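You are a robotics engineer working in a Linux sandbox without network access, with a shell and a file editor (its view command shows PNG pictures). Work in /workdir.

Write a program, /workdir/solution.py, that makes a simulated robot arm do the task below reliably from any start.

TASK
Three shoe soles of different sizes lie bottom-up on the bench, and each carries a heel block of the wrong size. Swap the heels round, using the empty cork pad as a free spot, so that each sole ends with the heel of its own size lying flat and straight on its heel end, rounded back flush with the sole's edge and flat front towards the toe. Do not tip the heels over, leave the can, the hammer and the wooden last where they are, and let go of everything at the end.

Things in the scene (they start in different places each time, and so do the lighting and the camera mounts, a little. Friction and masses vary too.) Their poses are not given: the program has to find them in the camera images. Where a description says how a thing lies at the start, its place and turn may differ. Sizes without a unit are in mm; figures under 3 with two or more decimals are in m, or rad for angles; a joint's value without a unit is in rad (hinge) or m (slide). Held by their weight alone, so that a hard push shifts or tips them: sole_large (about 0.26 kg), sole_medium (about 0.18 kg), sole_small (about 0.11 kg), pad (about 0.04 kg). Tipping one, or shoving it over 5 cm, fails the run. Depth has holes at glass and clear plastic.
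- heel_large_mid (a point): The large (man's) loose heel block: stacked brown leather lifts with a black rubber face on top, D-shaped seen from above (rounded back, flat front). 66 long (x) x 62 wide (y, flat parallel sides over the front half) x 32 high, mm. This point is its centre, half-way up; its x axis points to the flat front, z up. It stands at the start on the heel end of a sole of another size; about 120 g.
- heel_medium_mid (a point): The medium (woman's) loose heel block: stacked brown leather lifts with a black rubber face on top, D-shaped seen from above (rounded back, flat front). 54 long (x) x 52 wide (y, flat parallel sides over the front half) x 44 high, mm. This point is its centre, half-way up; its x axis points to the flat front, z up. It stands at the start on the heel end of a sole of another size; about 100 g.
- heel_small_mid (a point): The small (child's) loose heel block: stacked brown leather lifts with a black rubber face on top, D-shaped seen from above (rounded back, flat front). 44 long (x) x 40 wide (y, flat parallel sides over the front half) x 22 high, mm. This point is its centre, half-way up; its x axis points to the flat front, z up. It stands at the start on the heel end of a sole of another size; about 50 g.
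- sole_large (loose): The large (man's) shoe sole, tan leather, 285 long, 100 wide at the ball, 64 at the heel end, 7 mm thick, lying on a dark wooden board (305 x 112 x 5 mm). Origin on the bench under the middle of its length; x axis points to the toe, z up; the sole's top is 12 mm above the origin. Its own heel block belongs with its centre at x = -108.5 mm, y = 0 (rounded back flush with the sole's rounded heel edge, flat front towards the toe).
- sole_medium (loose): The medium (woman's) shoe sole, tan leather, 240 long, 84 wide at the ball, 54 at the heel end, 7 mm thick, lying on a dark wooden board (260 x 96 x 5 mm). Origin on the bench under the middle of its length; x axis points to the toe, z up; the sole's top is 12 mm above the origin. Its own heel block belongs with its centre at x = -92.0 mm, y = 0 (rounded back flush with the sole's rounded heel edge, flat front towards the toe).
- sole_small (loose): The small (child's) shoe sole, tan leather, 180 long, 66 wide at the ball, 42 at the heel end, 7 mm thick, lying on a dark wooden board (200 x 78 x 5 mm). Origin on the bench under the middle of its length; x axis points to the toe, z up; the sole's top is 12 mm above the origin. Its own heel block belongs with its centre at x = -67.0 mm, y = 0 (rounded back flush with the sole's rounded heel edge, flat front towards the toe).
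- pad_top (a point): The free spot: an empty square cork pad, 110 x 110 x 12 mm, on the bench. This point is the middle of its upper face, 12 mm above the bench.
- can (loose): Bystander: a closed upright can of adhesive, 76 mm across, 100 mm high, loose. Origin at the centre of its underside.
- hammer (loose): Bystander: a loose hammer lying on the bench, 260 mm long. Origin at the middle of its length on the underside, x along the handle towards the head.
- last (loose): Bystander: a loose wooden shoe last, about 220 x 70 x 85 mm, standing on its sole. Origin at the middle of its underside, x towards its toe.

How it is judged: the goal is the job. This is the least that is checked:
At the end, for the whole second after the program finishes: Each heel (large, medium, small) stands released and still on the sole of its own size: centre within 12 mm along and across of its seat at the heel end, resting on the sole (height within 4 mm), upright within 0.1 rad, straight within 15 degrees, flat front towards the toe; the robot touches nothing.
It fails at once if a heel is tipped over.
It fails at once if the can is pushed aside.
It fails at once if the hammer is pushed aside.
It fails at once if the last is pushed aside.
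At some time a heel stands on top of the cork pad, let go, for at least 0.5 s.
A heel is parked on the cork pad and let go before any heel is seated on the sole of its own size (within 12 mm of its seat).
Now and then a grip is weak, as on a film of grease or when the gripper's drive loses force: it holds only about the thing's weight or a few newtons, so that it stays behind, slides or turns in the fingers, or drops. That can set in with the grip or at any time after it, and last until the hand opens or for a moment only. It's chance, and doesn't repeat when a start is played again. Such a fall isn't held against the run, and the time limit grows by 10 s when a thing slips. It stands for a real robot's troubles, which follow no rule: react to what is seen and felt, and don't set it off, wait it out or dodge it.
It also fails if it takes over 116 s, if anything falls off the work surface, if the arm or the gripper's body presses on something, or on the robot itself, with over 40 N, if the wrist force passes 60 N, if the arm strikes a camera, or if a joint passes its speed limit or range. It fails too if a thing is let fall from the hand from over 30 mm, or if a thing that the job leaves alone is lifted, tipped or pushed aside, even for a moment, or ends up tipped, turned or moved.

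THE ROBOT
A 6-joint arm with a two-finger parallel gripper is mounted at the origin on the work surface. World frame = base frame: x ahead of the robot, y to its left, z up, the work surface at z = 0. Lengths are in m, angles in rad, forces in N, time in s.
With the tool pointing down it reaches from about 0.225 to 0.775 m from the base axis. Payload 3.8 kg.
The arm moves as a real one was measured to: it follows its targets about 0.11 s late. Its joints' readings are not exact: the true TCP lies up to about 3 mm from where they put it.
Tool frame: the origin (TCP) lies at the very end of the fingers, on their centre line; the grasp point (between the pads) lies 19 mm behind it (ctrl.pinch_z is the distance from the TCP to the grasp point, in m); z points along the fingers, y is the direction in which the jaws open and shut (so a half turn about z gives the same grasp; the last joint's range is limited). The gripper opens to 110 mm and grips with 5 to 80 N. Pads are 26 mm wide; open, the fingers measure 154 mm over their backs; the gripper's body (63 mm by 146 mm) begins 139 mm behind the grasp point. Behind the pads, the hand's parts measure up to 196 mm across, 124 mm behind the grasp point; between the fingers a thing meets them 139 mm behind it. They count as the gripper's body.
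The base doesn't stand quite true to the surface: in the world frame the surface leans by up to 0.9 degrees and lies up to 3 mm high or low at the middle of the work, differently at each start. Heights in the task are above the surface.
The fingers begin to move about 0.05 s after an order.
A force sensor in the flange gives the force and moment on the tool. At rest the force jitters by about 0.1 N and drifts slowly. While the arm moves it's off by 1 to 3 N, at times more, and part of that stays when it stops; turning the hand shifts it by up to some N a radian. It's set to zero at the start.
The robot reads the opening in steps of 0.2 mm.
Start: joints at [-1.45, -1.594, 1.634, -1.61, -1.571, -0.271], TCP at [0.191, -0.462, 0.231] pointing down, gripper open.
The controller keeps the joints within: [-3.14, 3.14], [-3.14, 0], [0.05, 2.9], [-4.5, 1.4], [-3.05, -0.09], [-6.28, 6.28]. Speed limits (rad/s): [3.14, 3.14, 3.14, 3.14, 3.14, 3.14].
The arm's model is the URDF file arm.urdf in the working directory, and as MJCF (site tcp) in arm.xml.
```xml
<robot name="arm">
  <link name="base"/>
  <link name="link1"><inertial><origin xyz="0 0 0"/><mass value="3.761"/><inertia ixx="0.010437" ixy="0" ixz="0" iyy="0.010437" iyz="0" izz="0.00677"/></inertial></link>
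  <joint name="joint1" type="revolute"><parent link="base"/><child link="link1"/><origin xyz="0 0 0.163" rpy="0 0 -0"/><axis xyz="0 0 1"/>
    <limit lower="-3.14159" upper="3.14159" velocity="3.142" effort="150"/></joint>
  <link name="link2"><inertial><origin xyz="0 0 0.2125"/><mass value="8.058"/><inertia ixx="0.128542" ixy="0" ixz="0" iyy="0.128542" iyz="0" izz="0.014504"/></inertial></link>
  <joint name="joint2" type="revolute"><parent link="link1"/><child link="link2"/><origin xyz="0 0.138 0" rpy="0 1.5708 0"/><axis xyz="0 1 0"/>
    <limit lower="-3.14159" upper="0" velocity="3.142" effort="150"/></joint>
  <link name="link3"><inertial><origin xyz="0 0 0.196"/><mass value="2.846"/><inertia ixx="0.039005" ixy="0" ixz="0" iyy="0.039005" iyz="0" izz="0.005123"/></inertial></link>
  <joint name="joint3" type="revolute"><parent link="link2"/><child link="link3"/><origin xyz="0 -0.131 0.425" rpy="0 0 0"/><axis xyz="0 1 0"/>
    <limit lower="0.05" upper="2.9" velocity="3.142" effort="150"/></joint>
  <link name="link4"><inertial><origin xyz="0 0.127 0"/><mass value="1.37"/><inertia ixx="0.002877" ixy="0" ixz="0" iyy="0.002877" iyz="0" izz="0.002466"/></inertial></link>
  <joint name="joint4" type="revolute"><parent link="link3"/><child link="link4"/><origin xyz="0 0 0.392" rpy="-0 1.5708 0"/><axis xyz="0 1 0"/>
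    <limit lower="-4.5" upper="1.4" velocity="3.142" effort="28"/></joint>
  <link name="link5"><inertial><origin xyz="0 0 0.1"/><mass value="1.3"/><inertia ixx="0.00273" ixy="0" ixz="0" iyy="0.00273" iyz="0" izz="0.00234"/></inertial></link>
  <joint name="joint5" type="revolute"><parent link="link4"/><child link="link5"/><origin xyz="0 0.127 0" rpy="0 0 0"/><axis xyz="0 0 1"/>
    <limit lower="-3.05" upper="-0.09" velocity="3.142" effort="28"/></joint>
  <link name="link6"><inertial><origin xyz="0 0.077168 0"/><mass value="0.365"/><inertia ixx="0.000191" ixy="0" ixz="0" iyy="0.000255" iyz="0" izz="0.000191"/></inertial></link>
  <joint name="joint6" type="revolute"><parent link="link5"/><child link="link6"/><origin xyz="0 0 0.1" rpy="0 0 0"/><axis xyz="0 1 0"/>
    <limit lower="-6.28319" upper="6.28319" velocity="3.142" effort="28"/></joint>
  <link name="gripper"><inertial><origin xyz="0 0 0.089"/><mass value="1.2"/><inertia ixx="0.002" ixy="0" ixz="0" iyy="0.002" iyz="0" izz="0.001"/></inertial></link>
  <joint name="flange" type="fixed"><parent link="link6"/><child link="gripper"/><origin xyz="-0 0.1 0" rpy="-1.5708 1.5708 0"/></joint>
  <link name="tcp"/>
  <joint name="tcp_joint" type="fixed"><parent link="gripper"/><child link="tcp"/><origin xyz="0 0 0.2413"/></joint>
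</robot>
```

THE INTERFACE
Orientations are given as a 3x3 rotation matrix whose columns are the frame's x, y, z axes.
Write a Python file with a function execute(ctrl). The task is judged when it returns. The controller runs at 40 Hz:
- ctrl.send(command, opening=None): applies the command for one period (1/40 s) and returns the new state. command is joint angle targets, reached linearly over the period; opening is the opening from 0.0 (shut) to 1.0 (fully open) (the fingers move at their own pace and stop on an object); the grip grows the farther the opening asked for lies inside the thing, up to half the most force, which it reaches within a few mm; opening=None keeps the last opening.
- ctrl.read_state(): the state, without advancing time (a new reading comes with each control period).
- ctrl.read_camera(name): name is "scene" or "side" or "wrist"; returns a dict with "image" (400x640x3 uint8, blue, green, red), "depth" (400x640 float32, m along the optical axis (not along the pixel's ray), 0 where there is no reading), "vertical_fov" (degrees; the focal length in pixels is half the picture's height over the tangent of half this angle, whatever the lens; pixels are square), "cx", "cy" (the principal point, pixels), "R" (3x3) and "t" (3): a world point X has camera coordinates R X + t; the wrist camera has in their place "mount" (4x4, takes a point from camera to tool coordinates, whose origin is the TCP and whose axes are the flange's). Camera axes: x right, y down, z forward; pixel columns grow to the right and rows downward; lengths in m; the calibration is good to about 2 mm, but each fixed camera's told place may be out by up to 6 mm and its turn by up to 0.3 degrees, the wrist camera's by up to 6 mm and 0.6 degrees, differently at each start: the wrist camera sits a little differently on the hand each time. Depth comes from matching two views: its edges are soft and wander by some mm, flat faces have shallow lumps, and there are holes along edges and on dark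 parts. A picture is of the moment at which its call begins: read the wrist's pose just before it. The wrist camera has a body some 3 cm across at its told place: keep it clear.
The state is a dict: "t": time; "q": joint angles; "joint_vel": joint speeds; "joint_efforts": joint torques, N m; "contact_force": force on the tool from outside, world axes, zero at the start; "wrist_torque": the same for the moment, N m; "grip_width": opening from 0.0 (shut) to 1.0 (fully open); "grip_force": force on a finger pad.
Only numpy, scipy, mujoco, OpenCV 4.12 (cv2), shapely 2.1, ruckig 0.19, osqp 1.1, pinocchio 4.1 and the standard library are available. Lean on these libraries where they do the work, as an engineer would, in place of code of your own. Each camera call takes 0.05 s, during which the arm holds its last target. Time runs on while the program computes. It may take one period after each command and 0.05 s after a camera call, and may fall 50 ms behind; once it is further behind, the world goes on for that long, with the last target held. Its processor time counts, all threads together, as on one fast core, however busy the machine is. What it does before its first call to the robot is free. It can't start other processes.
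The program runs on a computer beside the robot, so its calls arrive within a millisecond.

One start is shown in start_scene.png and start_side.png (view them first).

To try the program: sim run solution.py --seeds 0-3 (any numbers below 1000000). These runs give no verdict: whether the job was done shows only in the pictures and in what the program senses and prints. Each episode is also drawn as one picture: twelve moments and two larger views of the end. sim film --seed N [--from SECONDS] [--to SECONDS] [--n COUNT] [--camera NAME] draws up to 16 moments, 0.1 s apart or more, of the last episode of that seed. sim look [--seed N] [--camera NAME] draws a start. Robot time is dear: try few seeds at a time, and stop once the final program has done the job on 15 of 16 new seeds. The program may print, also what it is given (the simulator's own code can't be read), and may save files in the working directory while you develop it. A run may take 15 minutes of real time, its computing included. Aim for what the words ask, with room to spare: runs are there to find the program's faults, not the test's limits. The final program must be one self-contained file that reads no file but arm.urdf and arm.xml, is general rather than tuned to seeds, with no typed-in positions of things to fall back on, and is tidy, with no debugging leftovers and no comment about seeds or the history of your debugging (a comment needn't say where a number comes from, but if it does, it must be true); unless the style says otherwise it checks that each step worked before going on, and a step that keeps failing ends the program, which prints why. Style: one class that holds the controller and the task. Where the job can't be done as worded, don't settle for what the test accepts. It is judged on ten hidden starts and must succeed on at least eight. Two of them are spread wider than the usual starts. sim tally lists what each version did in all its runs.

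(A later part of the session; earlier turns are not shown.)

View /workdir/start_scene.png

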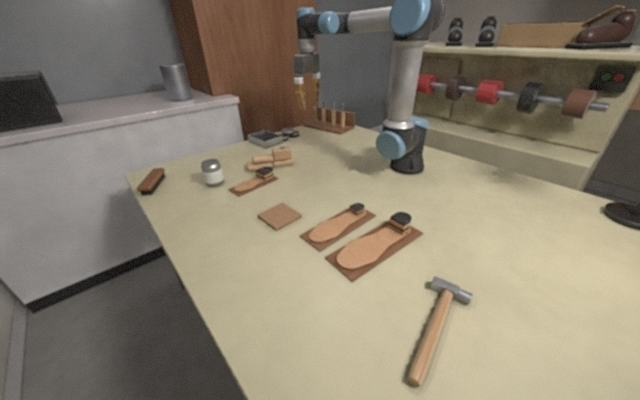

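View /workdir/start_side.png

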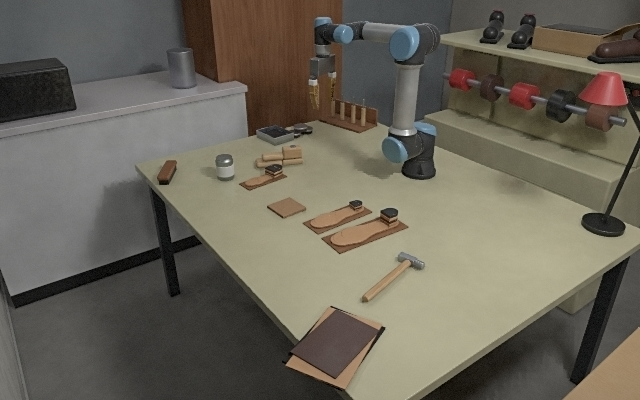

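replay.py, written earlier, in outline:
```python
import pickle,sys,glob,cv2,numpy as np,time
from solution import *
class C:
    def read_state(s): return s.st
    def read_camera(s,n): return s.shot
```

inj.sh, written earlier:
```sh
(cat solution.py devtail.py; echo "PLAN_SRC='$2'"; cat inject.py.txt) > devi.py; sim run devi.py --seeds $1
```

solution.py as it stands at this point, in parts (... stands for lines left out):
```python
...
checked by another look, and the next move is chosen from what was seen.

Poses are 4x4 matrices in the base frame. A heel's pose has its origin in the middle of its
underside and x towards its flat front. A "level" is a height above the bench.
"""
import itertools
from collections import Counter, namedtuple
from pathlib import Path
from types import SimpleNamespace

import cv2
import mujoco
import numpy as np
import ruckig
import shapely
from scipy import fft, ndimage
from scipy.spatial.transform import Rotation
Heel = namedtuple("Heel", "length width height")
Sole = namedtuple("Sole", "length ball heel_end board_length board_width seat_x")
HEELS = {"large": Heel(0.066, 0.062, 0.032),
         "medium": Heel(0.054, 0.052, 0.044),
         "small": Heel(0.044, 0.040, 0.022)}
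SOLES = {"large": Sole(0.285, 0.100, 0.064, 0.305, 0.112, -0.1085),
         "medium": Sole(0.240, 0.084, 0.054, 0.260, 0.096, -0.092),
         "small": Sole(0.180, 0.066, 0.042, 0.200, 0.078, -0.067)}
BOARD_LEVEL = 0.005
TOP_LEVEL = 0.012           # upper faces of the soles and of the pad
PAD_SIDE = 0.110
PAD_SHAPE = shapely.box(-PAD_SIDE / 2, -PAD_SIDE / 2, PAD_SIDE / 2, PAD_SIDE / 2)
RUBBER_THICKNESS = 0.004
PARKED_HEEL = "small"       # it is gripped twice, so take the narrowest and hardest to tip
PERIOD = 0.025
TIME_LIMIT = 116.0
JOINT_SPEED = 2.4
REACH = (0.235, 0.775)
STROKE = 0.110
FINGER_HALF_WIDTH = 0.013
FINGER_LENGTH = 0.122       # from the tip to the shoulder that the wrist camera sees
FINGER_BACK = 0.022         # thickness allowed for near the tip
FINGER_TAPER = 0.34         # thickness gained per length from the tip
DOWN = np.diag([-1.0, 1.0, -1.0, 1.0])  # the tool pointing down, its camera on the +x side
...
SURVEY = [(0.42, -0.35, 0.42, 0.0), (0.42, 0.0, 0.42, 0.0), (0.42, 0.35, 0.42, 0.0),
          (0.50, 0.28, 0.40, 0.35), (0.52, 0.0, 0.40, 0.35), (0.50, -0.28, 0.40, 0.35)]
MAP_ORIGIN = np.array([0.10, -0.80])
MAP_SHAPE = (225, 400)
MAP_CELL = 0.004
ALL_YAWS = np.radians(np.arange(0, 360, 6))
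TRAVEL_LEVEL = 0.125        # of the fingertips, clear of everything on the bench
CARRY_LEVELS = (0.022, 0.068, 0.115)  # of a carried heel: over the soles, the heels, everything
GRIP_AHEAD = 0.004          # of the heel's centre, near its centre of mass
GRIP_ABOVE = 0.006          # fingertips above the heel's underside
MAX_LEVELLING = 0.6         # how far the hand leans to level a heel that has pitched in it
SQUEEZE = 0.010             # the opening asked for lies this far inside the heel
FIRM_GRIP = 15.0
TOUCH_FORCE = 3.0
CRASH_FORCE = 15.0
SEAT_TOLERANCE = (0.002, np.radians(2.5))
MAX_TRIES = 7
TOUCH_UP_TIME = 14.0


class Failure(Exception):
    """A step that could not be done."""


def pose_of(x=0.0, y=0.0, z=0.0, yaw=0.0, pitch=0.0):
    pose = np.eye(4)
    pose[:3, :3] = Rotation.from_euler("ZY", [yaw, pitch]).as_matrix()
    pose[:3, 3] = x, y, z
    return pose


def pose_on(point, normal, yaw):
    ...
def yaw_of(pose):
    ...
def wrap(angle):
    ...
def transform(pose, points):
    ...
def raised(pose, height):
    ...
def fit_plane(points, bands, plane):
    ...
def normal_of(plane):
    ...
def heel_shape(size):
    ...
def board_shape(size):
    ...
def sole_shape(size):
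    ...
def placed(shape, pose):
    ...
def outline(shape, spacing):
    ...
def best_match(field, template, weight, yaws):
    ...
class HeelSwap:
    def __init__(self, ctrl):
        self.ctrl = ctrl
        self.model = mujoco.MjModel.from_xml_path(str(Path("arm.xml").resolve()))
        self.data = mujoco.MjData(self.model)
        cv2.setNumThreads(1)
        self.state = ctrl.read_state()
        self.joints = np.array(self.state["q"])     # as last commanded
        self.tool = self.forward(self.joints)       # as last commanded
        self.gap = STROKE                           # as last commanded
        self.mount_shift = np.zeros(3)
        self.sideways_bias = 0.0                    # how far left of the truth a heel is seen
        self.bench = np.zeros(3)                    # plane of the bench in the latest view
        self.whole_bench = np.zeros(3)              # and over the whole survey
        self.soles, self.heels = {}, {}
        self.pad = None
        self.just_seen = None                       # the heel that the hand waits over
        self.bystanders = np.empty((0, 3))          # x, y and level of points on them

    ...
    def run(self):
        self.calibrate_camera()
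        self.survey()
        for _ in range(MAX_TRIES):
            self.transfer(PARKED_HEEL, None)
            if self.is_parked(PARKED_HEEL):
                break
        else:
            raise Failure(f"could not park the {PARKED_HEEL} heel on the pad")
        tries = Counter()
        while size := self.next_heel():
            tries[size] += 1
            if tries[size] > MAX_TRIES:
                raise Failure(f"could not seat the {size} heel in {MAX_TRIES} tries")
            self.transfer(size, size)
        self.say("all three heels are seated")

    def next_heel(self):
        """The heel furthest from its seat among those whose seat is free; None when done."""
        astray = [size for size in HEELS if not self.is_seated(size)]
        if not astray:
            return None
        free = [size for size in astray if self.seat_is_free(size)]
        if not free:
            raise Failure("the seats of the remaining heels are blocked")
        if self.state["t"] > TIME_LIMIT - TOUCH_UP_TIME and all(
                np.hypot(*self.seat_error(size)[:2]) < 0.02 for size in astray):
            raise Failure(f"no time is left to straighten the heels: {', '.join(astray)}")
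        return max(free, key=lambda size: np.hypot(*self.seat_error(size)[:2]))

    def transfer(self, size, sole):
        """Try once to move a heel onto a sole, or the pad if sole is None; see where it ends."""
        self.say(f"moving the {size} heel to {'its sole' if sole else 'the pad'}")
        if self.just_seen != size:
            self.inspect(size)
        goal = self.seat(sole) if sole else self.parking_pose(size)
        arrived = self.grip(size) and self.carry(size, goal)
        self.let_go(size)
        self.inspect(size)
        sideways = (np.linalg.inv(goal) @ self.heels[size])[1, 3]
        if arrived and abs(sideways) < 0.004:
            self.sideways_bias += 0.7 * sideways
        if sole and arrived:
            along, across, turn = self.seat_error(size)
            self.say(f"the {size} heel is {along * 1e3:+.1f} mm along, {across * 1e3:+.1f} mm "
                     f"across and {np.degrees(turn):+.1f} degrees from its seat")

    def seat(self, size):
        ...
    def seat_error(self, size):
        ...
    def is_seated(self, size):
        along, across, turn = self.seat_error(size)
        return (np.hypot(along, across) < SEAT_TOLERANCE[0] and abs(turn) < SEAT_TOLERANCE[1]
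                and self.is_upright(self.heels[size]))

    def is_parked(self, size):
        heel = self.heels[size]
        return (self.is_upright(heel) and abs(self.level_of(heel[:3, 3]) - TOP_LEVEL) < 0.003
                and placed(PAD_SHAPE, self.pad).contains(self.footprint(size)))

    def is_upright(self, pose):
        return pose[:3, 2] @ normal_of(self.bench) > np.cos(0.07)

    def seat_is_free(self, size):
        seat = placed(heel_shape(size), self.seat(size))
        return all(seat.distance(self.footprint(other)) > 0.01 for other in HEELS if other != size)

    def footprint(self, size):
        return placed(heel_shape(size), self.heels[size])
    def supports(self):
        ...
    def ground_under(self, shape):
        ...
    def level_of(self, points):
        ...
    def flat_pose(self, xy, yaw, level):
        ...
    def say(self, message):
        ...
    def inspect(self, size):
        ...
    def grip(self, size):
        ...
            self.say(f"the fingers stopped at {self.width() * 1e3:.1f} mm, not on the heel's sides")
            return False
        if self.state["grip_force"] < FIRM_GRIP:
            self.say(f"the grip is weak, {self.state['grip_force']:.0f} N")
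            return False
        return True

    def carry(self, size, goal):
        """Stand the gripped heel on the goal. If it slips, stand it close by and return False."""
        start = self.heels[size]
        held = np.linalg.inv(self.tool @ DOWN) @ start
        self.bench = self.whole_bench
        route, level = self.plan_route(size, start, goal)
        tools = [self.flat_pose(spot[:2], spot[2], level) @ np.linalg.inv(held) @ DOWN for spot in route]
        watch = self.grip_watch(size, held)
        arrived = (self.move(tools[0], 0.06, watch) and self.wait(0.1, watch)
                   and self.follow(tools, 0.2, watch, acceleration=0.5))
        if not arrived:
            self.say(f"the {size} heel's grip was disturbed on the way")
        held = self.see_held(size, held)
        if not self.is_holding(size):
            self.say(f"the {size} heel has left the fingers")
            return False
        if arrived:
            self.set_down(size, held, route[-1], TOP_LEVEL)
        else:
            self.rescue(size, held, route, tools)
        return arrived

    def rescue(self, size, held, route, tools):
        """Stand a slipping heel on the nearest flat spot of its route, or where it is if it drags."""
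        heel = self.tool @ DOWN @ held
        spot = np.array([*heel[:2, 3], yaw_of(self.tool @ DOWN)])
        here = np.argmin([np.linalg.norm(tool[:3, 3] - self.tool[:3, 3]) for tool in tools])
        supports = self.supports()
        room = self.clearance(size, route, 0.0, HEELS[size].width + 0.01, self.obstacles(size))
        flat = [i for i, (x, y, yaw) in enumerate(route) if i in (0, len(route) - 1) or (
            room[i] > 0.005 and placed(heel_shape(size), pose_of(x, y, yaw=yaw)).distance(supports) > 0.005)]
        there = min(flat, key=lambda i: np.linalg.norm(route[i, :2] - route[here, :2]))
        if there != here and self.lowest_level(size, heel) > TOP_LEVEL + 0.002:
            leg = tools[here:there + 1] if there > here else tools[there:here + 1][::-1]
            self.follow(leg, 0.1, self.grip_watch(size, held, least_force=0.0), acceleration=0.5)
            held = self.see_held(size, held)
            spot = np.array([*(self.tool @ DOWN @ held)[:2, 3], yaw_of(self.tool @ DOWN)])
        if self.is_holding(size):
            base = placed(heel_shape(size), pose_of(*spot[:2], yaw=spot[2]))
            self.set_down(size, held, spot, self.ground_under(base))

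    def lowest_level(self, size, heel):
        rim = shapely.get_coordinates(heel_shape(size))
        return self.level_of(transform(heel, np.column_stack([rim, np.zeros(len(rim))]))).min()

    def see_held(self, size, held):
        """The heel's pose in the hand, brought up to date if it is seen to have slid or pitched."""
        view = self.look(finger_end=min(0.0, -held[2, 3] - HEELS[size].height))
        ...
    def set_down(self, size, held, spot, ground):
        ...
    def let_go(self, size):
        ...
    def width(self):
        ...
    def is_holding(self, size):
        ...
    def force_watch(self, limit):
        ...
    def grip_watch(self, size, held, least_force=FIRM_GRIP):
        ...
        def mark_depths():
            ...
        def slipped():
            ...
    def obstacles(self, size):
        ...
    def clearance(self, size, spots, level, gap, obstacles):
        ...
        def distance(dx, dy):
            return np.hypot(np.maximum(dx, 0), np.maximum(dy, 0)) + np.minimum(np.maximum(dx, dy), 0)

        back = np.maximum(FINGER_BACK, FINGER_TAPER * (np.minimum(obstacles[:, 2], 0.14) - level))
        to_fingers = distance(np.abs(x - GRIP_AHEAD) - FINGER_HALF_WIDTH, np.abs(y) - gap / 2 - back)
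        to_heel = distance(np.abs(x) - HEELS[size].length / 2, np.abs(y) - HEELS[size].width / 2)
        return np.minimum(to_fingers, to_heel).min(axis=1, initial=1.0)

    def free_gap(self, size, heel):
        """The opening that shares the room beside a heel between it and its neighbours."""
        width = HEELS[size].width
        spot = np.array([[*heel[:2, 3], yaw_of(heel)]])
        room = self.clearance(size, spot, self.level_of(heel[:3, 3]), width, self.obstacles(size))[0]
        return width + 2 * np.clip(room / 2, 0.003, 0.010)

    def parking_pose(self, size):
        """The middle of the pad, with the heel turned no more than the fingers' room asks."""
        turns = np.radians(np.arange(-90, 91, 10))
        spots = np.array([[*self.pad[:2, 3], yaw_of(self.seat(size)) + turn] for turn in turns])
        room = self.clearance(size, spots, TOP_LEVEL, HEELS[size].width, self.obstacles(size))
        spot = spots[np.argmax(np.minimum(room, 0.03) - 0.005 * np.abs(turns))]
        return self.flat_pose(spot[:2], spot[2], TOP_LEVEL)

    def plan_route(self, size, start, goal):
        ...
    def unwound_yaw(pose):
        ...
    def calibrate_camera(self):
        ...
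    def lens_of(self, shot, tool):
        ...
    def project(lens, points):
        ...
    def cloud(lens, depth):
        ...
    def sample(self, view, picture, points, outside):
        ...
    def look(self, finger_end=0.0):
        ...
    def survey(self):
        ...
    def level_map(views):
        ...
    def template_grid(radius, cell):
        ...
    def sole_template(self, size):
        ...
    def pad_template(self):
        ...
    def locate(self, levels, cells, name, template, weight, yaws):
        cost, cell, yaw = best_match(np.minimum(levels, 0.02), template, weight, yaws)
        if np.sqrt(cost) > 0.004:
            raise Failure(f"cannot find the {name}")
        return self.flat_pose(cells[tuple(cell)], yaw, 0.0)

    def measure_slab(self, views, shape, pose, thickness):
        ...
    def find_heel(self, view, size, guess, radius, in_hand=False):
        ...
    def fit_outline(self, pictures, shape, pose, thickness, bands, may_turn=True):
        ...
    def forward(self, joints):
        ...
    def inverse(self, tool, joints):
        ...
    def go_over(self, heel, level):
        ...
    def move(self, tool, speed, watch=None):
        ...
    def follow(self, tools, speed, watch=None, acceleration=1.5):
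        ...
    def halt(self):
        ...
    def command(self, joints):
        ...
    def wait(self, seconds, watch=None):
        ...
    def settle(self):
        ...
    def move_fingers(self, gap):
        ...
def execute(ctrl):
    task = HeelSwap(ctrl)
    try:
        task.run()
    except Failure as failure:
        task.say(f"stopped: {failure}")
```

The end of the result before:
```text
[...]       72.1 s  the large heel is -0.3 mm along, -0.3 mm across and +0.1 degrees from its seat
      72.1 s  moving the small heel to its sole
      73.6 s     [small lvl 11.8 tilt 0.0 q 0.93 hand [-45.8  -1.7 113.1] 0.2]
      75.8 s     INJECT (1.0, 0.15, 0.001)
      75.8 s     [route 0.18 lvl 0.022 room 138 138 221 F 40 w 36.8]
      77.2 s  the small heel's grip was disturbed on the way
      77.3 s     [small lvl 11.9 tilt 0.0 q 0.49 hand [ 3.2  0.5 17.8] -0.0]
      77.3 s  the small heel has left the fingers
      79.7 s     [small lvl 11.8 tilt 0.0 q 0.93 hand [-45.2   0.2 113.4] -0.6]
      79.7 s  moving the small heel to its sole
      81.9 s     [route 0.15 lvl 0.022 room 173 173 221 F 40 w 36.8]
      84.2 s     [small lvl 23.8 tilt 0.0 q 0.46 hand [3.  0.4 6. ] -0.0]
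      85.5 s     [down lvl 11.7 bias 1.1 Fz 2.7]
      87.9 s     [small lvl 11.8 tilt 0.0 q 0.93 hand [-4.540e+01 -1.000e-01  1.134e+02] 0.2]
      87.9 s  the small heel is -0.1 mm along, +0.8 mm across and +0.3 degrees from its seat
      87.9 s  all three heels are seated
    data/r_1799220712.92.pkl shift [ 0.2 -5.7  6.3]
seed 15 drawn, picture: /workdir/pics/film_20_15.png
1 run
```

```bash
cd /workdir; python - <<'E'
s=open('solution.py').read()
def rep(a,b):
    global s
    assert s.count(a)==1,(s.count(a),a); s=s.replace(a,b)
def between(a,b,new):
    global s
    i=s.index(a);j=s.index(b,i); s=s[:i]+new+s[j:]
between("class Failure","def pose_of","")
s=s.replace("raise Failure","raise RuntimeError").replace("except Failure","except RuntimeError")
rep('str(Path("arm.xml").resolve())','"arm.xml"');rep("from pathlib import Path\n","")
between("    def next_heel","    def transfer",'''    def next_heel(self):
        """The heel to move next, or None when all are seated.

        A move that was broken off is finished first, and small corrections come last.
        """
        astray = [size for size in HEELS if not self.is_seated(size)]
        if not astray:
            return None
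        far = [size for size in astray if np.hypot(*self.seat_error(size)[:2]) > 0.02]
        if not far and self.state["t"] > TIME_LIMIT - TOUCH_UP_TIME:
            raise RuntimeError(f"no time is left to straighten the heels: {', '.join(astray)}")
        free = [size for size in astray if self.seat_is_free(size)]
        if not free:
            raise RuntimeError("the seats of the remaining heels are blocked")
        return max(free, key=lambda size: (size in far, size == self.just_seen))

''')
rep('''        arrived = self.grip(size) and self.carry(size, goal)
        self.let_go(size)
''','''        if self.room_beside(size, self.heels[size]) < -FINGER_BACK / 2:
            raise RuntimeError(f"there is no room for the fingers beside the {size} heel")
        route, level = self.plan_route(size, self.heels[size], goal)
        try:
            arrived = self.grip(size) and self.carry(size, route, level)
        finally:
            self.let_go(size)
''')
between('''    def carry(''','''        tools = [self.flat''','''    def carry(self, size, route, level):
        """Stand the gripped heel at the route's end. If it slips, stand it close by and return False."""
        held = np.linalg.inv(self.tool @ DOWN) @ self.heels[size]
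        self.bench = self.whole_bench
''')
between('''    def rescue(''','''    def lowest_level''','''    def rescue(self, size, held, route, tools):
        """Stand a slipping heel on the nearest flat spot of its route, or as near as it gets."""
        here = np.argmin([np.linalg.norm(tool[:3, 3] - self.tool[:3, 3]) for tool in tools])
        supports = self.supports()
        room = self.clearance(size, route, 0.0, HEELS[size].width + 0.01, self.obstacles(size))
        flat = [i for i, (x, y, yaw) in enumerate(route) if i in (0, len(route) - 1) or (
            room[i] > 0.005 and placed(heel_shape(size), pose_of(x, y, yaw=yaw)).distance(supports) > 0.005)]
        there = min(flat, key=lambda i: np.linalg.norm(route[i, :2] - route[here, :2]))
        if np.linalg.norm(route[there, :2] - route[here, :2]) > 0.005:
            lift = max(0.0, TOP_LEVEL + 0.005 - self.lowest_level(size, self.tool @ DOWN @ held))
            leg = tools[here:there + 1] if there > here else tools[there:here + 1][::-1]
            watch = self.grip_watch(size, held, least_force=0.0)
            if self.move(raised(self.tool, lift), 0.04, watch) and self.wait(0.1, watch):
                self.follow([raised(tool, lift) for tool in leg], 0.1, watch, acceleration=0.5)
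            held = self.see_held(size, held)
        heel = self.tool @ DOWN @ held
        ground = self.ground_under(placed(heel_shape(size), heel))
        if self.is_holding(size) and self.lowest_level(size, heel) > ground + 0.001:
            self.set_down(size, held, np.array([*heel[:2, 3], yaw_of(heel)]), ground)

''')
between('''    def free_gap(''','''    def parking_pose''','''    def room_beside(self, size, heel):
        """The room that would be left round fingers closed on a heel."""
        spot = np.array([[*heel[:2, 3], yaw_of(heel)]])
        return self.clearance(size, spot, self.level_of(heel[:3, 3]), HEELS[size].width, self.obstacles(size))[0]

    def free_gap(self, size, heel):
        """The opening that shares the room beside a heel between it and its neighbours."""
        return HEELS[size].width + 2 * np.clip(self.room_beside(size, heel) / 2, 0.003, 0.010)

''')
between("        return (np.hypot(along, across) <","    def seat_is_free",'''        return (np.hypot(along, across) < SEAT_TOLERANCE[0] and abs(turn) < SEAT_TOLERANCE[1]
                and self.heels[size][2, 3] - self.seat(size)[2, 3] < 0.003 and self.is_upright(self.heels[size]))

    def is_parked(self, size):
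        heel = self.heels[size]
        return (self.is_upright(heel) and abs(self.level_of(heel[:3, 3]) - TOP_LEVEL) < 0.003
                and placed(PAD_SHAPE, self.pad).contains(self.footprint(size)))

    def is_upright(self, pose):
        return pose[:3, 2] @ normal_of(self.bench) > np.cos(0.07)

''')
rep("self.heels[size][2, 3] - self.seat(size)[2, 3] < 0.003 and self.is_upright(self.heels[size]))","abs(self.heels[size][2, 3] - self.seat(size)[2, 3]) < 0.003\n                and self.is_upright(self.heels[size]))")
open('solution.py','w').write(s)
E
sed -i 's/except Failure/except RuntimeError/' devtail.py
python - <<'E'
from replay import *
for f in sorted(glob.glob('data/r_*')):
    i,t,v,L,d=next(views(f));H=np.minimum(d['levels'],.02);o=[]
    for n in [*SOLES,'pad']:
        T=t.pad_template() if n=='pad' else t.sole_template(n)
        c,cell,y=best_match(H,*T);G=H.copy();ii,jj=np.indices(H.shape);u=(ii-cell[0])*np.cos(y)+(jj-cell[1])*np.sin(y);w=-(ii-cell[0])*np.sin(y)+(jj-cell[1])*np.cos(y)
        G[(abs(u)<(17 if n=='pad' else SOLES[n].board_length/.008+3))&(abs(w)<17)]=0
        o.append(f'{n} {c**.5*1e3:.1f}/{best_match(G,*T)[0]**.5*1e3:.1f} {np.degrees(y):.0f}')
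    print(o)
E
```

```text
['large 1.5/2.9 6', 'medium 1.6/3.8 354', 'small 1.4/3.5 354', 'pad 1.6/4.1 60']
['large 1.2/2.9 6', 'medium 1.4/3.5 0', 'small 1.4/3.6 0', 'pad 1.8/4.1 30']
['large 1.5/2.7 0', 'medium 1.1/4.0 354', 'small 1.6/3.5 0', 'pad 1.8/4.1 6']
['large 1.3/2.9 354', 'medium 1.6/3.7 6', 'small 1.0/3.7 354', 'pad 1.8/4.1 78']
['large 1.3/2.8 354', 'medium 1.2/3.5 354', 'small 1.3/3.5 354', 'pad 1.8/4.2 6']
['large 1.3/2.7 354', 'medium 1.4/3.7 6', 'small 1.2/3.6 354', 'pad 1.8/4.1 84']
['large 1.2/2.9 6', 'medium 1.4/3.5 0', 'small 1.4/3.6 0', 'pad 1.8/4.1 30']
['large 1.3/2.8 354', 'medium 1.2/3.6 354', 'small 1.9/3.5 0', 'pad 1.6/4.1 78']
['large 1.3/2.7 354', 'medium 1.4/3.7 6', 'small 1.2/3.6 354', 'pad 1.8/4.1 84']
['large 1.3/2.7 354', 'medium 1.3/3.5 354', 'small 1.4/3.6 6', 'pad 1.5/4.2 84']
['large 1.4/2.6 354', 'medium 1.1/3.8 354', 'small 1.5/3.5 0', 'pad 1.7/4.1 66']
['large 1.4/2.8 6', 'medium 1.7/3.8 0', 'small 1.3/3.7 354', 'pad 2.1/4.0 84']
['large 1.4/2.8 6', 'medium 1.7/3.8 0', 'small 1.3/3.7 354', 'pad 2.1/4.0 84']
['large 1.3/2.9 354', 'medium 1.5/3.7 354', 'small 1.8/3.4 6', 'pad 2.0/4.1 0']
```

```bash
cd /workdir; sed -i 's/np.sqrt(cost) > 0.004/np.sqrt(cost) > 0.0033/' solution.py; sed -i 's/^VERBOSE=True//' inject.py.txt; sed -i 's/s.ctrl.inj=(s.state\[.t.\]+d,/s.ctrl.inj=(s.state["t"]+2.5+d,/; s/if o\*.11>w+.002 or t>t0+dur/if (t>t0 and o*.11>w+.002) or t>t0+dur/' inject.py.txt; sh inj.sh 16 '{0:(1.2,.12,.001),2:(1.2,.12,.001),4:(1.1,.12,.001),6:(1.2,.12,.001)}'
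```

```bash
cd /workdir; sed -n 1,480p solution.py; awk 'length>115' solution.py
```

```text
seed 16: ran (85.13 s, 0.78 s of it while the program computed)
  peaks (forces smoothed over 0.04 s; joint_speed as a share of its limit): {'wrist_N': 7.38, 'joint_speed': 0.44}
  printed:
       7.8 s  the large sole carries the medium heel
       7.8 s  the medium sole carries the small heel
       7.8 s  the small sole carries the large heel
       7.8 s  moving the small heel to the pad
      10.2 s     INJECT (1.2, 0.12, 0.001)
      10.2 s     [route 0.48 lvl 0.022 room 72 65 145 F 0 w 110.1]
      14.2 s  the small heel's grip was disturbed on the way
      14.3 s     [small lvl -0.0 tilt 0.0 q 0.37 hand [ 7.9 -0.2 27.7] -0.0]
      14.3 s  the small heel has left the fingers
      16.8 s  moving the small heel to the pad
      16.8 s     [route 0.40 lvl 0.022 room 68 57 145 F 0 w 110.1]
      23.2 s     [small lvl 21.5 tilt 0.0 q 0.46 hand [ 3.8 -0.3  5.5] -0.0]
      24.5 s     [down lvl 11.5 bias 0.0 Fz 2.6]
      26.9 s  moving the medium heel to its sole
      28.1 s     INJECT (1.2, 0.12, 0.001)
      28.1 s     [route 0.14 lvl 0.022 room 159 103 103 F 0 w 110.1]
      32.1 s  the medium heel's grip was disturbed on the way
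      32.2 s     [medium lvl 10.0 tilt 0.0 q 0.49 hand [ 3.5  0.1 17. ] -0.0]
      34.1 s     [medium lvl 17.1 tilt 0.0 q 0.53 hand [ 4.5  0.  17.1] -0.0]
      35.0 s     [down lvl 13.1 bias 0.2 Fz 2.5]
      37.5 s  moving the medium heel to its sole
      37.5 s     [route 0.14 lvl 0.022 room 159 103 103 F 0 w 110.1]
      42.2 s     [medium lvl 21.5 tilt 0.0 q 0.56 hand [ 4.1 -0.2  5.5] -0.0]
      43.4 s     [down lvl 11.4 bias 0.2 Fz 2.9]
      45.9 s  the medium heel is +0.5 mm along, +0.1 mm across and -0.0 degrees from its seat
      45.9 s  moving the large heel to its sole
      47.8 s     INJECT (1.1, 0.12, 0.001)
      47.8 s     [route 0.55 lvl 0.022 room 118 53 60 F 0 w 110.1]
      51.7 s  the large heel's grip was disturbed on the way
      51.8 s     [large lvl 0.7 tilt 0.0 q 0.65 hand [ 7.9 -0.2 26.3] -0.0]
      53.4 s     [large lvl 17.0 tilt 0.0 q 0.63 hand [ 8.  -0.1 26.3] -0.0]
      54.7 s     [down lvl 0.1 bias 0.2 Fz 3.0]
      57.1 s  moving the large heel to its sole
      57.1 s     [route 0.50 lvl 0.022 room 133 50 60 F 0 w 110.1]
      64.2 s     [large lvl 21.6 tilt 0.0 q 0.63 hand [ 4.  -0.1  5.5] -0.0]
      65.4 s     [down lvl 11.4 bias 0.2 Fz 1.2]
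      67.9 s  the large heel is +0.3 mm along, -0.1 mm across and +0.0 degrees from its seat
      67.9 s  moving the small heel to its sole
      69.0 s     INJECT (1.2, 0.12, 0.001)
      69.0 s     [route 0.21 lvl 0.022 room 154 127 127 F 0 w 110.1]
      73.1 s  the small heel's grip was disturbed on the way
      73.1 s     [small lvl -0.0 tilt 0.0 q 0.45 hand [ 2.9  0.9 26.9] -0.0]
      73.1 s  the small heel has left the fingers
      75.6 s  moving the small heel to its sole
      75.6 s     [route 0.11 lvl 0.022 room 229 127 127 F 0 w 110.1]
      80.1 s     [small lvl 21.1 tilt 0.0 q 0.46 hand [ 3.8 -0.2  5.4] -0.0]
      81.4 s     [down lvl 11.5 bias 0.2 Fz 1.4]
      83.8 s  the small heel is +1.6 mm along, -0.1 mm across and -2.5 degrees from its seat
      83.8 s  all three heels are seated
    data/r_1799221109.95.pkl shift [-4.1 -1.   4.7]
seed 16 drawn, picture: /workdir/pics/film_21_16.png
1 run
```

```text
"""Swap three heel blocks onto the soles of their own size, by way of a cork pad.

The wrist camera does all the seeing. A survey from above finds the soles, the pad and the
bystanders. Each heel is then measured from close by, gripped by its flat sides, carried low
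round the other things while the camera watches the grip, and set down by touch. Every move is
checked by another look, and the next move is chosen from what was seen.

Poses are 4x4 matrices in the base frame. A heel's pose has its origin in the middle of its
underside and x towards its flat front. A "level" is a height above the bench.
"""
import itertools
from collections import Counter, namedtuple
from types import SimpleNamespace

import cv2
import mujoco
import numpy as np
import ruckig
import shapely
from scipy import fft, ndimage
from scipy.spatial.transform import Rotation

Heel = namedtuple("Heel", "length width height")
Sole = namedtuple("Sole", "length ball heel_end board_length board_width seat_x")

HEELS = {"large": Heel(0.066, 0.062, 0.032),
         "medium": Heel(0.054, 0.052, 0.044),
         "small": Heel(0.044, 0.040, 0.022)}
SOLES = {"large": Sole(0.285, 0.100, 0.064, 0.305, 0.112, -0.1085),
         "medium": Sole(0.240, 0.084, 0.054, 0.260, 0.096, -0.092),
         "small": Sole(0.180, 0.066, 0.042, 0.200, 0.078, -0.067)}
BOARD_LEVEL = 0.005
TOP_LEVEL = 0.012           # upper faces of the soles and of the pad
PAD_SIDE = 0.110
PAD_SHAPE = shapely.box(-PAD_SIDE / 2, -PAD_SIDE / 2, PAD_SIDE / 2, PAD_SIDE / 2)
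RUBBER_THICKNESS = 0.004
PARKED_HEEL = "small"       # it is gripped twice, so take the narrowest and hardest to tip

PERIOD = 0.025
TIME_LIMIT = 116.0
JOINT_SPEED = 2.4
REACH = (0.235, 0.775)
STROKE = 0.110
FINGER_HALF_WIDTH = 0.013
FINGER_LENGTH = 0.122       # from the tip to the shoulder that the wrist camera sees
FINGER_BACK = 0.022         # thickness allowed for near the tip
FINGER_TAPER = 0.34         # thickness gained per length from the tip
DOWN = np.diag([-1.0, 1.0, -1.0, 1.0])  # the tool pointing down, its camera on the +x side

# Survey stations for the TCP: x, y, z and how far the hand looks outwards.
SURVEY = [(0.42, -0.35, 0.42, 0.0), (0.42, 0.0, 0.42, 0.0), (0.42, 0.35, 0.42, 0.0),
          (0.50, 0.28, 0.40, 0.35), (0.52, 0.0, 0.40, 0.35), (0.50, -0.28, 0.40, 0.35)]
MAP_ORIGIN = np.array([0.10, -0.80])
MAP_SHAPE = (225, 400)
MAP_CELL = 0.004
ALL_YAWS = np.radians(np.arange(0, 360, 6))

TRAVEL_LEVEL = 0.125        # of the fingertips, clear of everything on the bench
CARRY_LEVELS = (0.022, 0.068, 0.115)  # of a carried heel: over the soles, the heels, everything
GRIP_AHEAD = 0.004          # of the heel's centre, near its centre of mass
GRIP_ABOVE = 0.006          # fingertips above the heel's underside
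MAX_LEVELLING = 0.6         # how far the hand leans to level a heel that has pitched in it
SQUEEZE = 0.010             # the opening asked for lies this far inside the heel
FIRM_GRIP = 15.0
TOUCH_FORCE = 3.0
CRASH_FORCE = 15.0
SEAT_TOLERANCE = (0.002, np.radians(2.5))
MAX_TRIES = 7
TOUCH_UP_TIME = 14.0


def pose_of(x=0.0, y=0.0, z=0.0, yaw=0.0, pitch=0.0):
    pose = np.eye(4)
    pose[:3, :3] = Rotation.from_euler("ZY", [yaw, pitch]).as_matrix()
    pose[:3, 3] = x, y, z
    return pose


def pose_on(point, normal, yaw):
    """The pose at a point with z along a normal and x heading as near to yaw as may be."""
    y = np.cross(normal, [np.cos(yaw), np.sin(yaw), 0.0])
    y /= np.linalg.norm(y)
    pose = np.eye(4)
    pose[:3] = np.column_stack([np.cross(y, normal), y, normal, point])
    return pose


def yaw_of(pose):
    return np.arctan2(pose[1, 0], pose[0, 0])


def wrap(angle):
    return (angle + np.pi) % (2 * np.pi) - np.pi


def transform(pose, points):
    return points @ pose[:3, :3].T + pose[:3, 3]


def raised(pose, height):
    return pose_of(z=height) @ pose


def fit_plane(points, bands, plane):
    """Improve plane = (a, b, c), z = a x + b y + c, on the points within ever narrower bands."""
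    design = np.column_stack([points[:, :2], np.ones(len(points))])
    for band in bands:
        near = np.abs(design @ plane - points[:, 2]) < band
        if near.sum() < 20:
            break
        plane = np.linalg.lstsq(design[near], points[near, 2], rcond=None)[0]
    return plane


def normal_of(plane):
    normal = np.array([-plane[0], -plane[1], 1.0])
    return normal / np.linalg.norm(normal)


def heel_shape(size):
    length, width, _ = HEELS[size]
    centre = (width - length) / 2
    arc = np.linspace(np.pi / 2, 3 * np.pi / 2, 33)
    back = np.column_stack([centre + width / 2 * np.cos(arc), width / 2 * np.sin(arc)])
    return shapely.Polygon([*back, (length / 2, -width / 2), (length / 2, width / 2)])


def board_shape(size):
    x, y = SOLES[size].board_length / 2, SOLES[size].board_width / 2
    return shapely.box(-x, -y, x, y)


def sole_shape(size):
    """A rough outline of the leather."""
    sole = SOLES[size]
    x = sole.length * np.array([-0.5, -0.46, -0.39, -0.05, 0.2, 0.42, 0.5])
    y = np.array([0.3 * sole.heel_end, 0.75 * sole.heel_end, sole.heel_end, sole.heel_end,
                  sole.ball, 0.75 * sole.ball, 0.25 * sole.ball]) / 2
    return shapely.Polygon([*zip(x, -y), *zip(x[::-1], y[::-1])])


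def placed(shape, pose):
    return shapely.transform(shape, lambda xy: xy @ pose[:2, :2].T + pose[:2, 3])


def outline(shape, spacing):
    """Points along a shape's edge, and their outward normals."""
    ring = shapely.orient_polygons(shape).exterior
    along = np.arange(0.0, ring.length, spacing)
    points = shapely.get_coordinates(shapely.line_interpolate_point(ring, along))
    tangents = np.roll(points, -1, axis=0) - np.roll(points, 1, axis=0)
    lengths = np.linalg.norm(tangents, axis=1)
    smooth = lengths > 1.96 * spacing
    return points[smooth], (tangents[:, ::-1] * [1, -1] / lengths[:, None])[smooth]


def best_match(field, template, weight, yaws):
    """Slide and turn a square template over a field, both indexed by x and then y.

    Returns the least mean squared difference, the cell under the template's centre and the yaw.
    """
    half = template.shape[0] // 2
    padded = np.pad(np.float32(field), half)
    shape = [fft.next_fast_len(n, real=True) for n in padded.shape]
    linear, squared = fft.rfft2(padded, shape), fft.rfft2(padded ** 2, shape)
    best = (np.inf, None, None)
    for yaw in yaws:
        turn = cv2.getRotationMatrix2D((half, half), np.degrees(yaw), 1.0)
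        t, w = (cv2.warpAffine(np.float32(a), turn, template.shape) for a in (template, weight))
        spectrum = squared * fft.rfft2(w, shape).conj() - 2 * linear * fft.rfft2(w * t, shape).conj()
        cost = (fft.irfft2(spectrum, shape)[:field.shape[0], :field.shape[1]] + np.sum(w * t * t)) / w.sum()
        cell = np.unravel_index(np.argmin(cost), cost.shape)
        if cost[cell] < best[0]:
            best = (float(cost[cell]), np.array(cell), yaw)
    return best


class HeelSwap:
    def __init__(self, ctrl):
        self.ctrl = ctrl
        self.model = mujoco.MjModel.from_xml_path("arm.xml")
        self.data = mujoco.MjData(self.model)
        cv2.setNumThreads(1)
        self.state = ctrl.read_state()
        self.joints = np.array(self.state["q"])     # as last commanded
        self.tool = self.forward(self.joints)       # as last commanded
        self.gap = STROKE                           # as last commanded
        self.mount_shift = np.zeros(3)
        self.sideways_bias = 0.0                    # how far left of the truth a heel is seen
        self.bench = np.zeros(3)                    # plane of the bench in the latest view
        self.whole_bench = np.zeros(3)              # and over the whole survey
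        self.soles, self.heels = {}, {}
        self.pad = None
        self.just_seen = None                       # the heel that the hand waits over
        self.bystanders = np.empty((0, 3))          # x, y and level of points on them

    # ---- The task

    def run(self):
        self.calibrate_camera()
        self.survey()
        for _ in range(MAX_TRIES):
            self.transfer(PARKED_HEEL, None)
            if self.is_parked(PARKED_HEEL):
                break
        else:
            raise RuntimeError(f"could not park the {PARKED_HEEL} heel on the pad")
        tries = Counter()
        while size := self.next_heel():
            tries[size] += 1
            if tries[size] > MAX_TRIES:
                raise RuntimeError(f"could not seat the {size} heel in {MAX_TRIES} tries")
            self.transfer(size, size)
        self.say("all three heels are seated")

    def next_heel(self):
        """The heel to move next, or None when all are seated.

        A move that was broken off is finished first, and small corrections come last.
        """
        astray = [size for size in HEELS if not self.is_seated(size)]
        if not astray:
            return None
        far = [size for size in astray if np.hypot(*self.seat_error(size)[:2]) > 0.02]
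        if not far and self.state["t"] > TIME_LIMIT - TOUCH_UP_TIME:
            raise RuntimeError(f"no time is left to straighten the heels: {', '.join(astray)}")
        free = [size for size in astray if self.seat_is_free(size)]
        if not free:
            raise RuntimeError("the seats of the remaining heels are blocked")
        return max(free, key=lambda size: (size in far, size == self.just_seen))

    def transfer(self, size, sole):
        """Try once to move a heel onto a sole, or the pad if sole is None; see where it ends."""
        self.say(f"moving the {size} heel to {'its sole' if sole else 'the pad'}")
        if self.just_seen != size:
            self.inspect(size)
        goal = self.seat(sole) if sole else self.parking_pose(size)
        if self.room_beside(size, self.heels[size]) < -FINGER_BACK / 2:
            raise RuntimeError(f"there is no room for the fingers beside the {size} heel")
        route, level = self.plan_route(size, self.heels[size], goal)
        try:
            arrived = self.grip(size) and self.carry(size, route, level)
        finally:
            self.let_go(size)
        self.inspect(size)
        sideways = (np.linalg.inv(goal) @ self.heels[size])[1, 3]
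        if arrived and abs(sideways) < 0.004:
            self.sideways_bias += 0.7 * sideways
        if sole and arrived:
            along, across, turn = self.seat_error(size)
            self.say(f"the {size} heel is {along * 1e3:+.1f} mm along, {across * 1e3:+.1f} mm "
                     f"across and {np.degrees(turn):+.1f} degrees from its seat")

    def seat(self, size):
        return self.soles[size] @ pose_of(x=SOLES[size].seat_x, z=TOP_LEVEL)

    def seat_error(self, size):
        error = np.linalg.inv(self.seat(size)) @ self.heels[size]
        return error[0, 3], error[1, 3], yaw_of(error)

    def is_seated(self, size):
        along, across, turn = self.seat_error(size)
        return (np.hypot(along, across) < SEAT_TOLERANCE[0] and abs(turn) < SEAT_TOLERANCE[1]
                and abs(self.heels[size][2, 3] - self.seat(size)[2, 3]) < 0.003
                and self.is_upright(self.heels[size]))

    def is_parked(self, size):
        heel = self.heels[size]
        return (self.is_upright(heel) and abs(self.level_of(heel[:3, 3]) - TOP_LEVEL) < 0.003
                and placed(PAD_SHAPE, self.pad).contains(self.footprint(size)))

    def is_upright(self, pose):
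        return pose[:3, 2] @ normal_of(self.bench) > np.cos(0.07)

    def seat_is_free(self, size):
        seat = placed(heel_shape(size), self.seat(size))
        return all(seat.distance(self.footprint(other)) > 0.01 for other in HEELS if other != size)

    def footprint(self, size):
        return placed(heel_shape(size), self.heels[size])

    def supports(self):
        """The outlines of the boards and the pad."""
        return shapely.union_all([placed(PAD_SHAPE, self.pad)] + [
            placed(board_shape(size), pose) for size, pose in self.soles.items()])

    def ground_under(self, shape):
        """The highest level of the bench, boards, soles and pad within an outline."""
        tops = [placed(sole_shape(size), pose) for size, pose in self.soles.items()]
        if shape.intersects(shapely.union_all([*tops, placed(PAD_SHAPE, self.pad)])):
            return TOP_LEVEL
        return BOARD_LEVEL if shape.intersects(self.supports()) else 0.0

    def level_of(self, points):
        return points[..., 2] - points[..., :2] @ self.bench[:2] - self.bench[2]

    def flat_pose(self, xy, yaw, level):
        point = [*xy, self.bench @ [*xy, 1.0] + level]
        return pose_on(point, normal_of(self.bench), yaw)

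    def say(self, message):
        print(f"{self.state['t']:6.1f} s  {message}")

    # ---- Handling a heel

    def inspect(self, size):
        """Measure a heel from close above, and the sole that it stands on."""
        for level, radius in ((TRAVEL_LEVEL, 0.12), (0.25, 0.2), (0.35, 0.35)):
            self.go_over(self.heels[size], level)
            view = self.look()
            found = self.find_heel(view, size, self.heels[size], radius)
            if found is not None and (
                    level > TRAVEL_LEVEL or np.linalg.norm(found[:2, 3] - self.heels[size][:2, 3]) > 0.02):
                self.go_over(found, TRAVEL_LEVEL)
                view = self.look()
                found = self.find_heel(view, size, found, 0.03)
            if found is not None:
                break
        else:
            raise RuntimeError(f"cannot see the {size} heel standing with its rubber face up")
        self.heels[size], self.just_seen = found, size
        for sole in SOLES:
            if np.linalg.norm(self.seat(sole)[:2, 3] - found[:2, 3]) < 0.07:
                pose = self.measure_slab([view], board_shape(sole), self.soles[sole], BOARD_LEVEL)
                if pose is None:
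                    self.say(f"cannot make out the {sole} sole from here; keeping its last pose")
                else:
                    self.soles[sole] = pose
        if np.linalg.norm(self.pad[:2, 3] - found[:2, 3]) < PAD_SIDE:
            pose = self.measure_slab([view], PAD_SHAPE, self.pad, TOP_LEVEL)
            self.pad = self.pad if pose is None else pose

    def grip(self, size):
        """Close the fingers on a heel's flat sides; False if that did not work."""
        heel, width = self.heels[size], HEELS[size].width
        self.gap = self.free_gap(size, heel)
        hand = heel @ pose_of(GRIP_AHEAD, -self.sideways_bias, GRIP_ABOVE)
        for side in (-1, 1):
            tip = transform(hand, np.array([(x, side * y, 0.0) for x in (-FINGER_HALF_WIDTH, FINGER_HALF_WIDTH)
                                            for y in (width / 2, self.gap / 2 + FINGER_BACK / 2)]))
            ground = self.ground_under(shapely.MultiPoint(tip[:, :2]).convex_hull.buffer(0.003))
            hand = hand @ pose_of(z=max(0.0, ground + 0.003 - self.level_of(tip).min()))
        self.move(hand @ pose_of(z=HEELS[size].height + 0.012) @ DOWN, 0.25)
        self.wait(0.1)
        if not self.move(hand @ DOWN, 0.07, self.force_watch(8.0)):
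            self.say("the fingers met something on the way down")
            return False
        self.wait(0.15)
        self.move_fingers(width - SQUEEZE)
        if not self.is_holding(size) or self.width() > width + 0.002:
            self.say(f"the fingers stopped at {self.width() * 1e3:.1f} mm, not on the heel's sides")
            return False
        if self.state["grip_force"] < FIRM_GRIP:
            self.say(f"the grip is weak, {self.state['grip_force']:.0f} N")
            return False
        return True

    def carry(self, size, route, level):
        """Stand the gripped heel at the route's end. If it slips, stand it close by and return False."""
        held = np.linalg.inv(self.tool @ DOWN) @ self.heels[size]
        self.bench = self.whole_bench
        tools = [self.flat_pose(spot[:2], spot[2], level) @ np.linalg.inv(held) @ DOWN for spot in route]
        watch = self.grip_watch(size, held)
        arrived = (self.move(tools[0], 0.06, watch) and self.wait(0.1, watch)
                   and self.follow(tools, 0.2, watch, acceleration=0.5))
        if not arrived:
            self.say(f"the {size} heel's grip was disturbed on the way")
        held = self.see_held(size, held)
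        if not self.is_holding(size):
            self.say(f"the {size} heel has left the fingers")
            return False
        if arrived:
            self.set_down(size, held, route[-1], TOP_LEVEL)
        else:
            self.rescue(size, held, route, tools)
        return arrived

    def rescue(self, size, held, route, tools):
        """Stand a slipping heel on the nearest flat spot of its route, or as near as it gets."""
        here = np.argmin([np.linalg.norm(tool[:3, 3] - self.tool[:3, 3]) for tool in tools])
        supports = self.supports()
        room = self.clearance(size, route, 0.0, HEELS[size].width + 0.01, self.obstacles(size))
        flat = [i for i, (x, y, yaw) in enumerate(route) if i in (0, len(route) - 1) or (
            room[i] > 0.005 and placed(heel_shape(size), pose_of(x, y, yaw=yaw)).distance(supports) > 0.005)]
        there = min(flat, key=lambda i: np.linalg.norm(route[i, :2] - route[here, :2]))
        if np.linalg.norm(route[there, :2] - route[here, :2]) > 0.005:
            lift = max(0.0, TOP_LEVEL + 0.005 - self.lowest_level(size, self.tool @ DOWN @ held))
            leg = tools[here:there + 1] if there > here else tools[there:here + 1][::-1]
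            watch = self.grip_watch(size, held, least_force=0.0)
            if self.move(raised(self.tool, lift), 0.04, watch) and self.wait(0.1, watch):
                self.follow([raised(tool, lift) for tool in leg], 0.1, watch, acceleration=0.5)
            held = self.see_held(size, held)
        heel = self.tool @ DOWN @ held
        ground = self.ground_under(placed(heel_shape(size), heel))
        if self.is_holding(size) and self.lowest_level(size, heel) > ground + 0.001:
            self.set_down(size, held, np.array([*heel[:2, 3], yaw_of(heel)]), ground)

    def lowest_level(self, size, heel):
        rim = shapely.get_coordinates(heel_shape(size))
        return self.level_of(transform(heel, np.column_stack([rim, np.zeros(len(rim))]))).min()

    def see_held(self, size, held):
        """The heel's pose in the hand, brought up to date if it is seen to have slid or pitched."""
        view = self.look(finger_end=min(0.0, -held[2, 3] - HEELS[size].height))
        hand = view.tool @ DOWN
        seen = self.find_heel(view, size, hand @ held, 0.04, in_hand=True)
        if seen is None:
            self.say(f"cannot make out the {size} heel in the fingers")
            return held
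        seen = np.linalg.inv(hand) @ seen
        pitch = np.arctan2(seen[0, 2], seen[2, 2])
        if np.linalg.norm((seen - held)[[0, 2], 3]) < 0.002 and abs(pitch) < 0.07:
            return held
        return pose_of(seen[0, 3], held[1, 3], seen[2, 3], pitch=pitch)

    def set_down(self, size, held, spot, ground):
        """Lower the heel on a spot (x, y, yaw) until it touches, levelling it if it has pitched."""
        pitch = np.clip(np.arctan2(held[0, 2], held[2, 2]), -MAX_LEVELLING, MAX_LEVELLING)
        hand = self.flat_pose(spot[:2], spot[2], ground) @ np.linalg.inv(pose_of(*held[:3, 3], pitch=pitch))
        lowest = min(self.lowest_level(size, hand @ held),
                     self.level_of(hand[:3, 3]) - FINGER_HALF_WIDTH * abs(np.sin(pitch)) - 0.003)
        tool = raised(hand @ DOWN, ground - lowest)
        self.move(raised(tool, np.clip(self.tool[2, 3] - tool[2, 3], 0.0, 0.004)), 0.06, self.force_watch(8.0))
        self.wait(0.15)
        if self.move(raised(tool, -0.003), 0.008, self.force_watch(TOUCH_FORCE)):
            self.say("felt no firm touch while setting the heel down")

    def let_go(self, size):
        """Open the fingers as far as there is room and draw them up clear of the heel."""
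        beneath = self.tool @ DOWN @ pose_of(x=-GRIP_AHEAD)
        self.heels[size] = self.flat_pose(beneath[:2, 3], yaw_of(beneath), TOP_LEVEL)
        self.move_fingers(max(self.gap, self.free_gap(size, self.heels[size])))
        self.move(self.tool @ pose_of(z=-HEELS[size].height - 0.005), 0.15)

    def width(self):
        return self.state["grip_width"] * STROKE

    def is_holding(self, size):
        return self.width() > HEELS[size].width - 0.6 * SQUEEZE

    def force_watch(self, limit):
        """A test for a change in the force on the hand from what it is now."""
        rest = np.array(self.state["contact_force"])
        return lambda: np.linalg.norm(self.state["contact_force"] - rest) > limit

    def grip_watch(self, size, held, least_force=FIRM_GRIP):
        """A test for the heel leaving, sliding or turning in the fingers, or for a collision."""
        length, _, height = HEELS[size]
        marks = transform(DOWN @ held, np.array([[0.3 * length, 0, height], [-0.25 * length, 0, height]]))
        crash = self.force_watch(CRASH_FORCE)

        def mark_depths():
            shot = self.ctrl.read_camera("wrist")
            pixels = self.project(self.lens_of(shot, np.eye(4)), marks).round().astype(int)
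            patches = [shot["depth"][v - 6:v + 7, u - 10:u + 11] for u, v in pixels]
            return np.array([np.median(p[p > 0]) if np.mean(p > 0) > 0.2 else np.nan for p in patches])

        first, last_look = mark_depths(), self.state["t"]

        def slipped():
            nonlocal last_look
            if not self.is_holding(size) or self.state["grip_force"] < least_force or crash():
                return True
            if self.state["t"] < last_look + 0.25:
                return False
            last_look = self.state["t"]
            return bool(np.any(np.abs(mark_depths() - first) > 0.003))

        return slipped

    # ---- Keeping clear

    def obstacles(self, size):
        """Points (x, y, level) on everything that the hand and this heel must not touch."""
        points = [self.bystanders]
        for other in HEELS.keys() - {size}:
            rim = shapely.get_coordinates(self.footprint(other).segmentize(0.008))
            points.append(np.column_stack([rim, np.full(len(rim), TOP_LEVEL + HEELS[other].height)]))
        return np.vstack(points)
```

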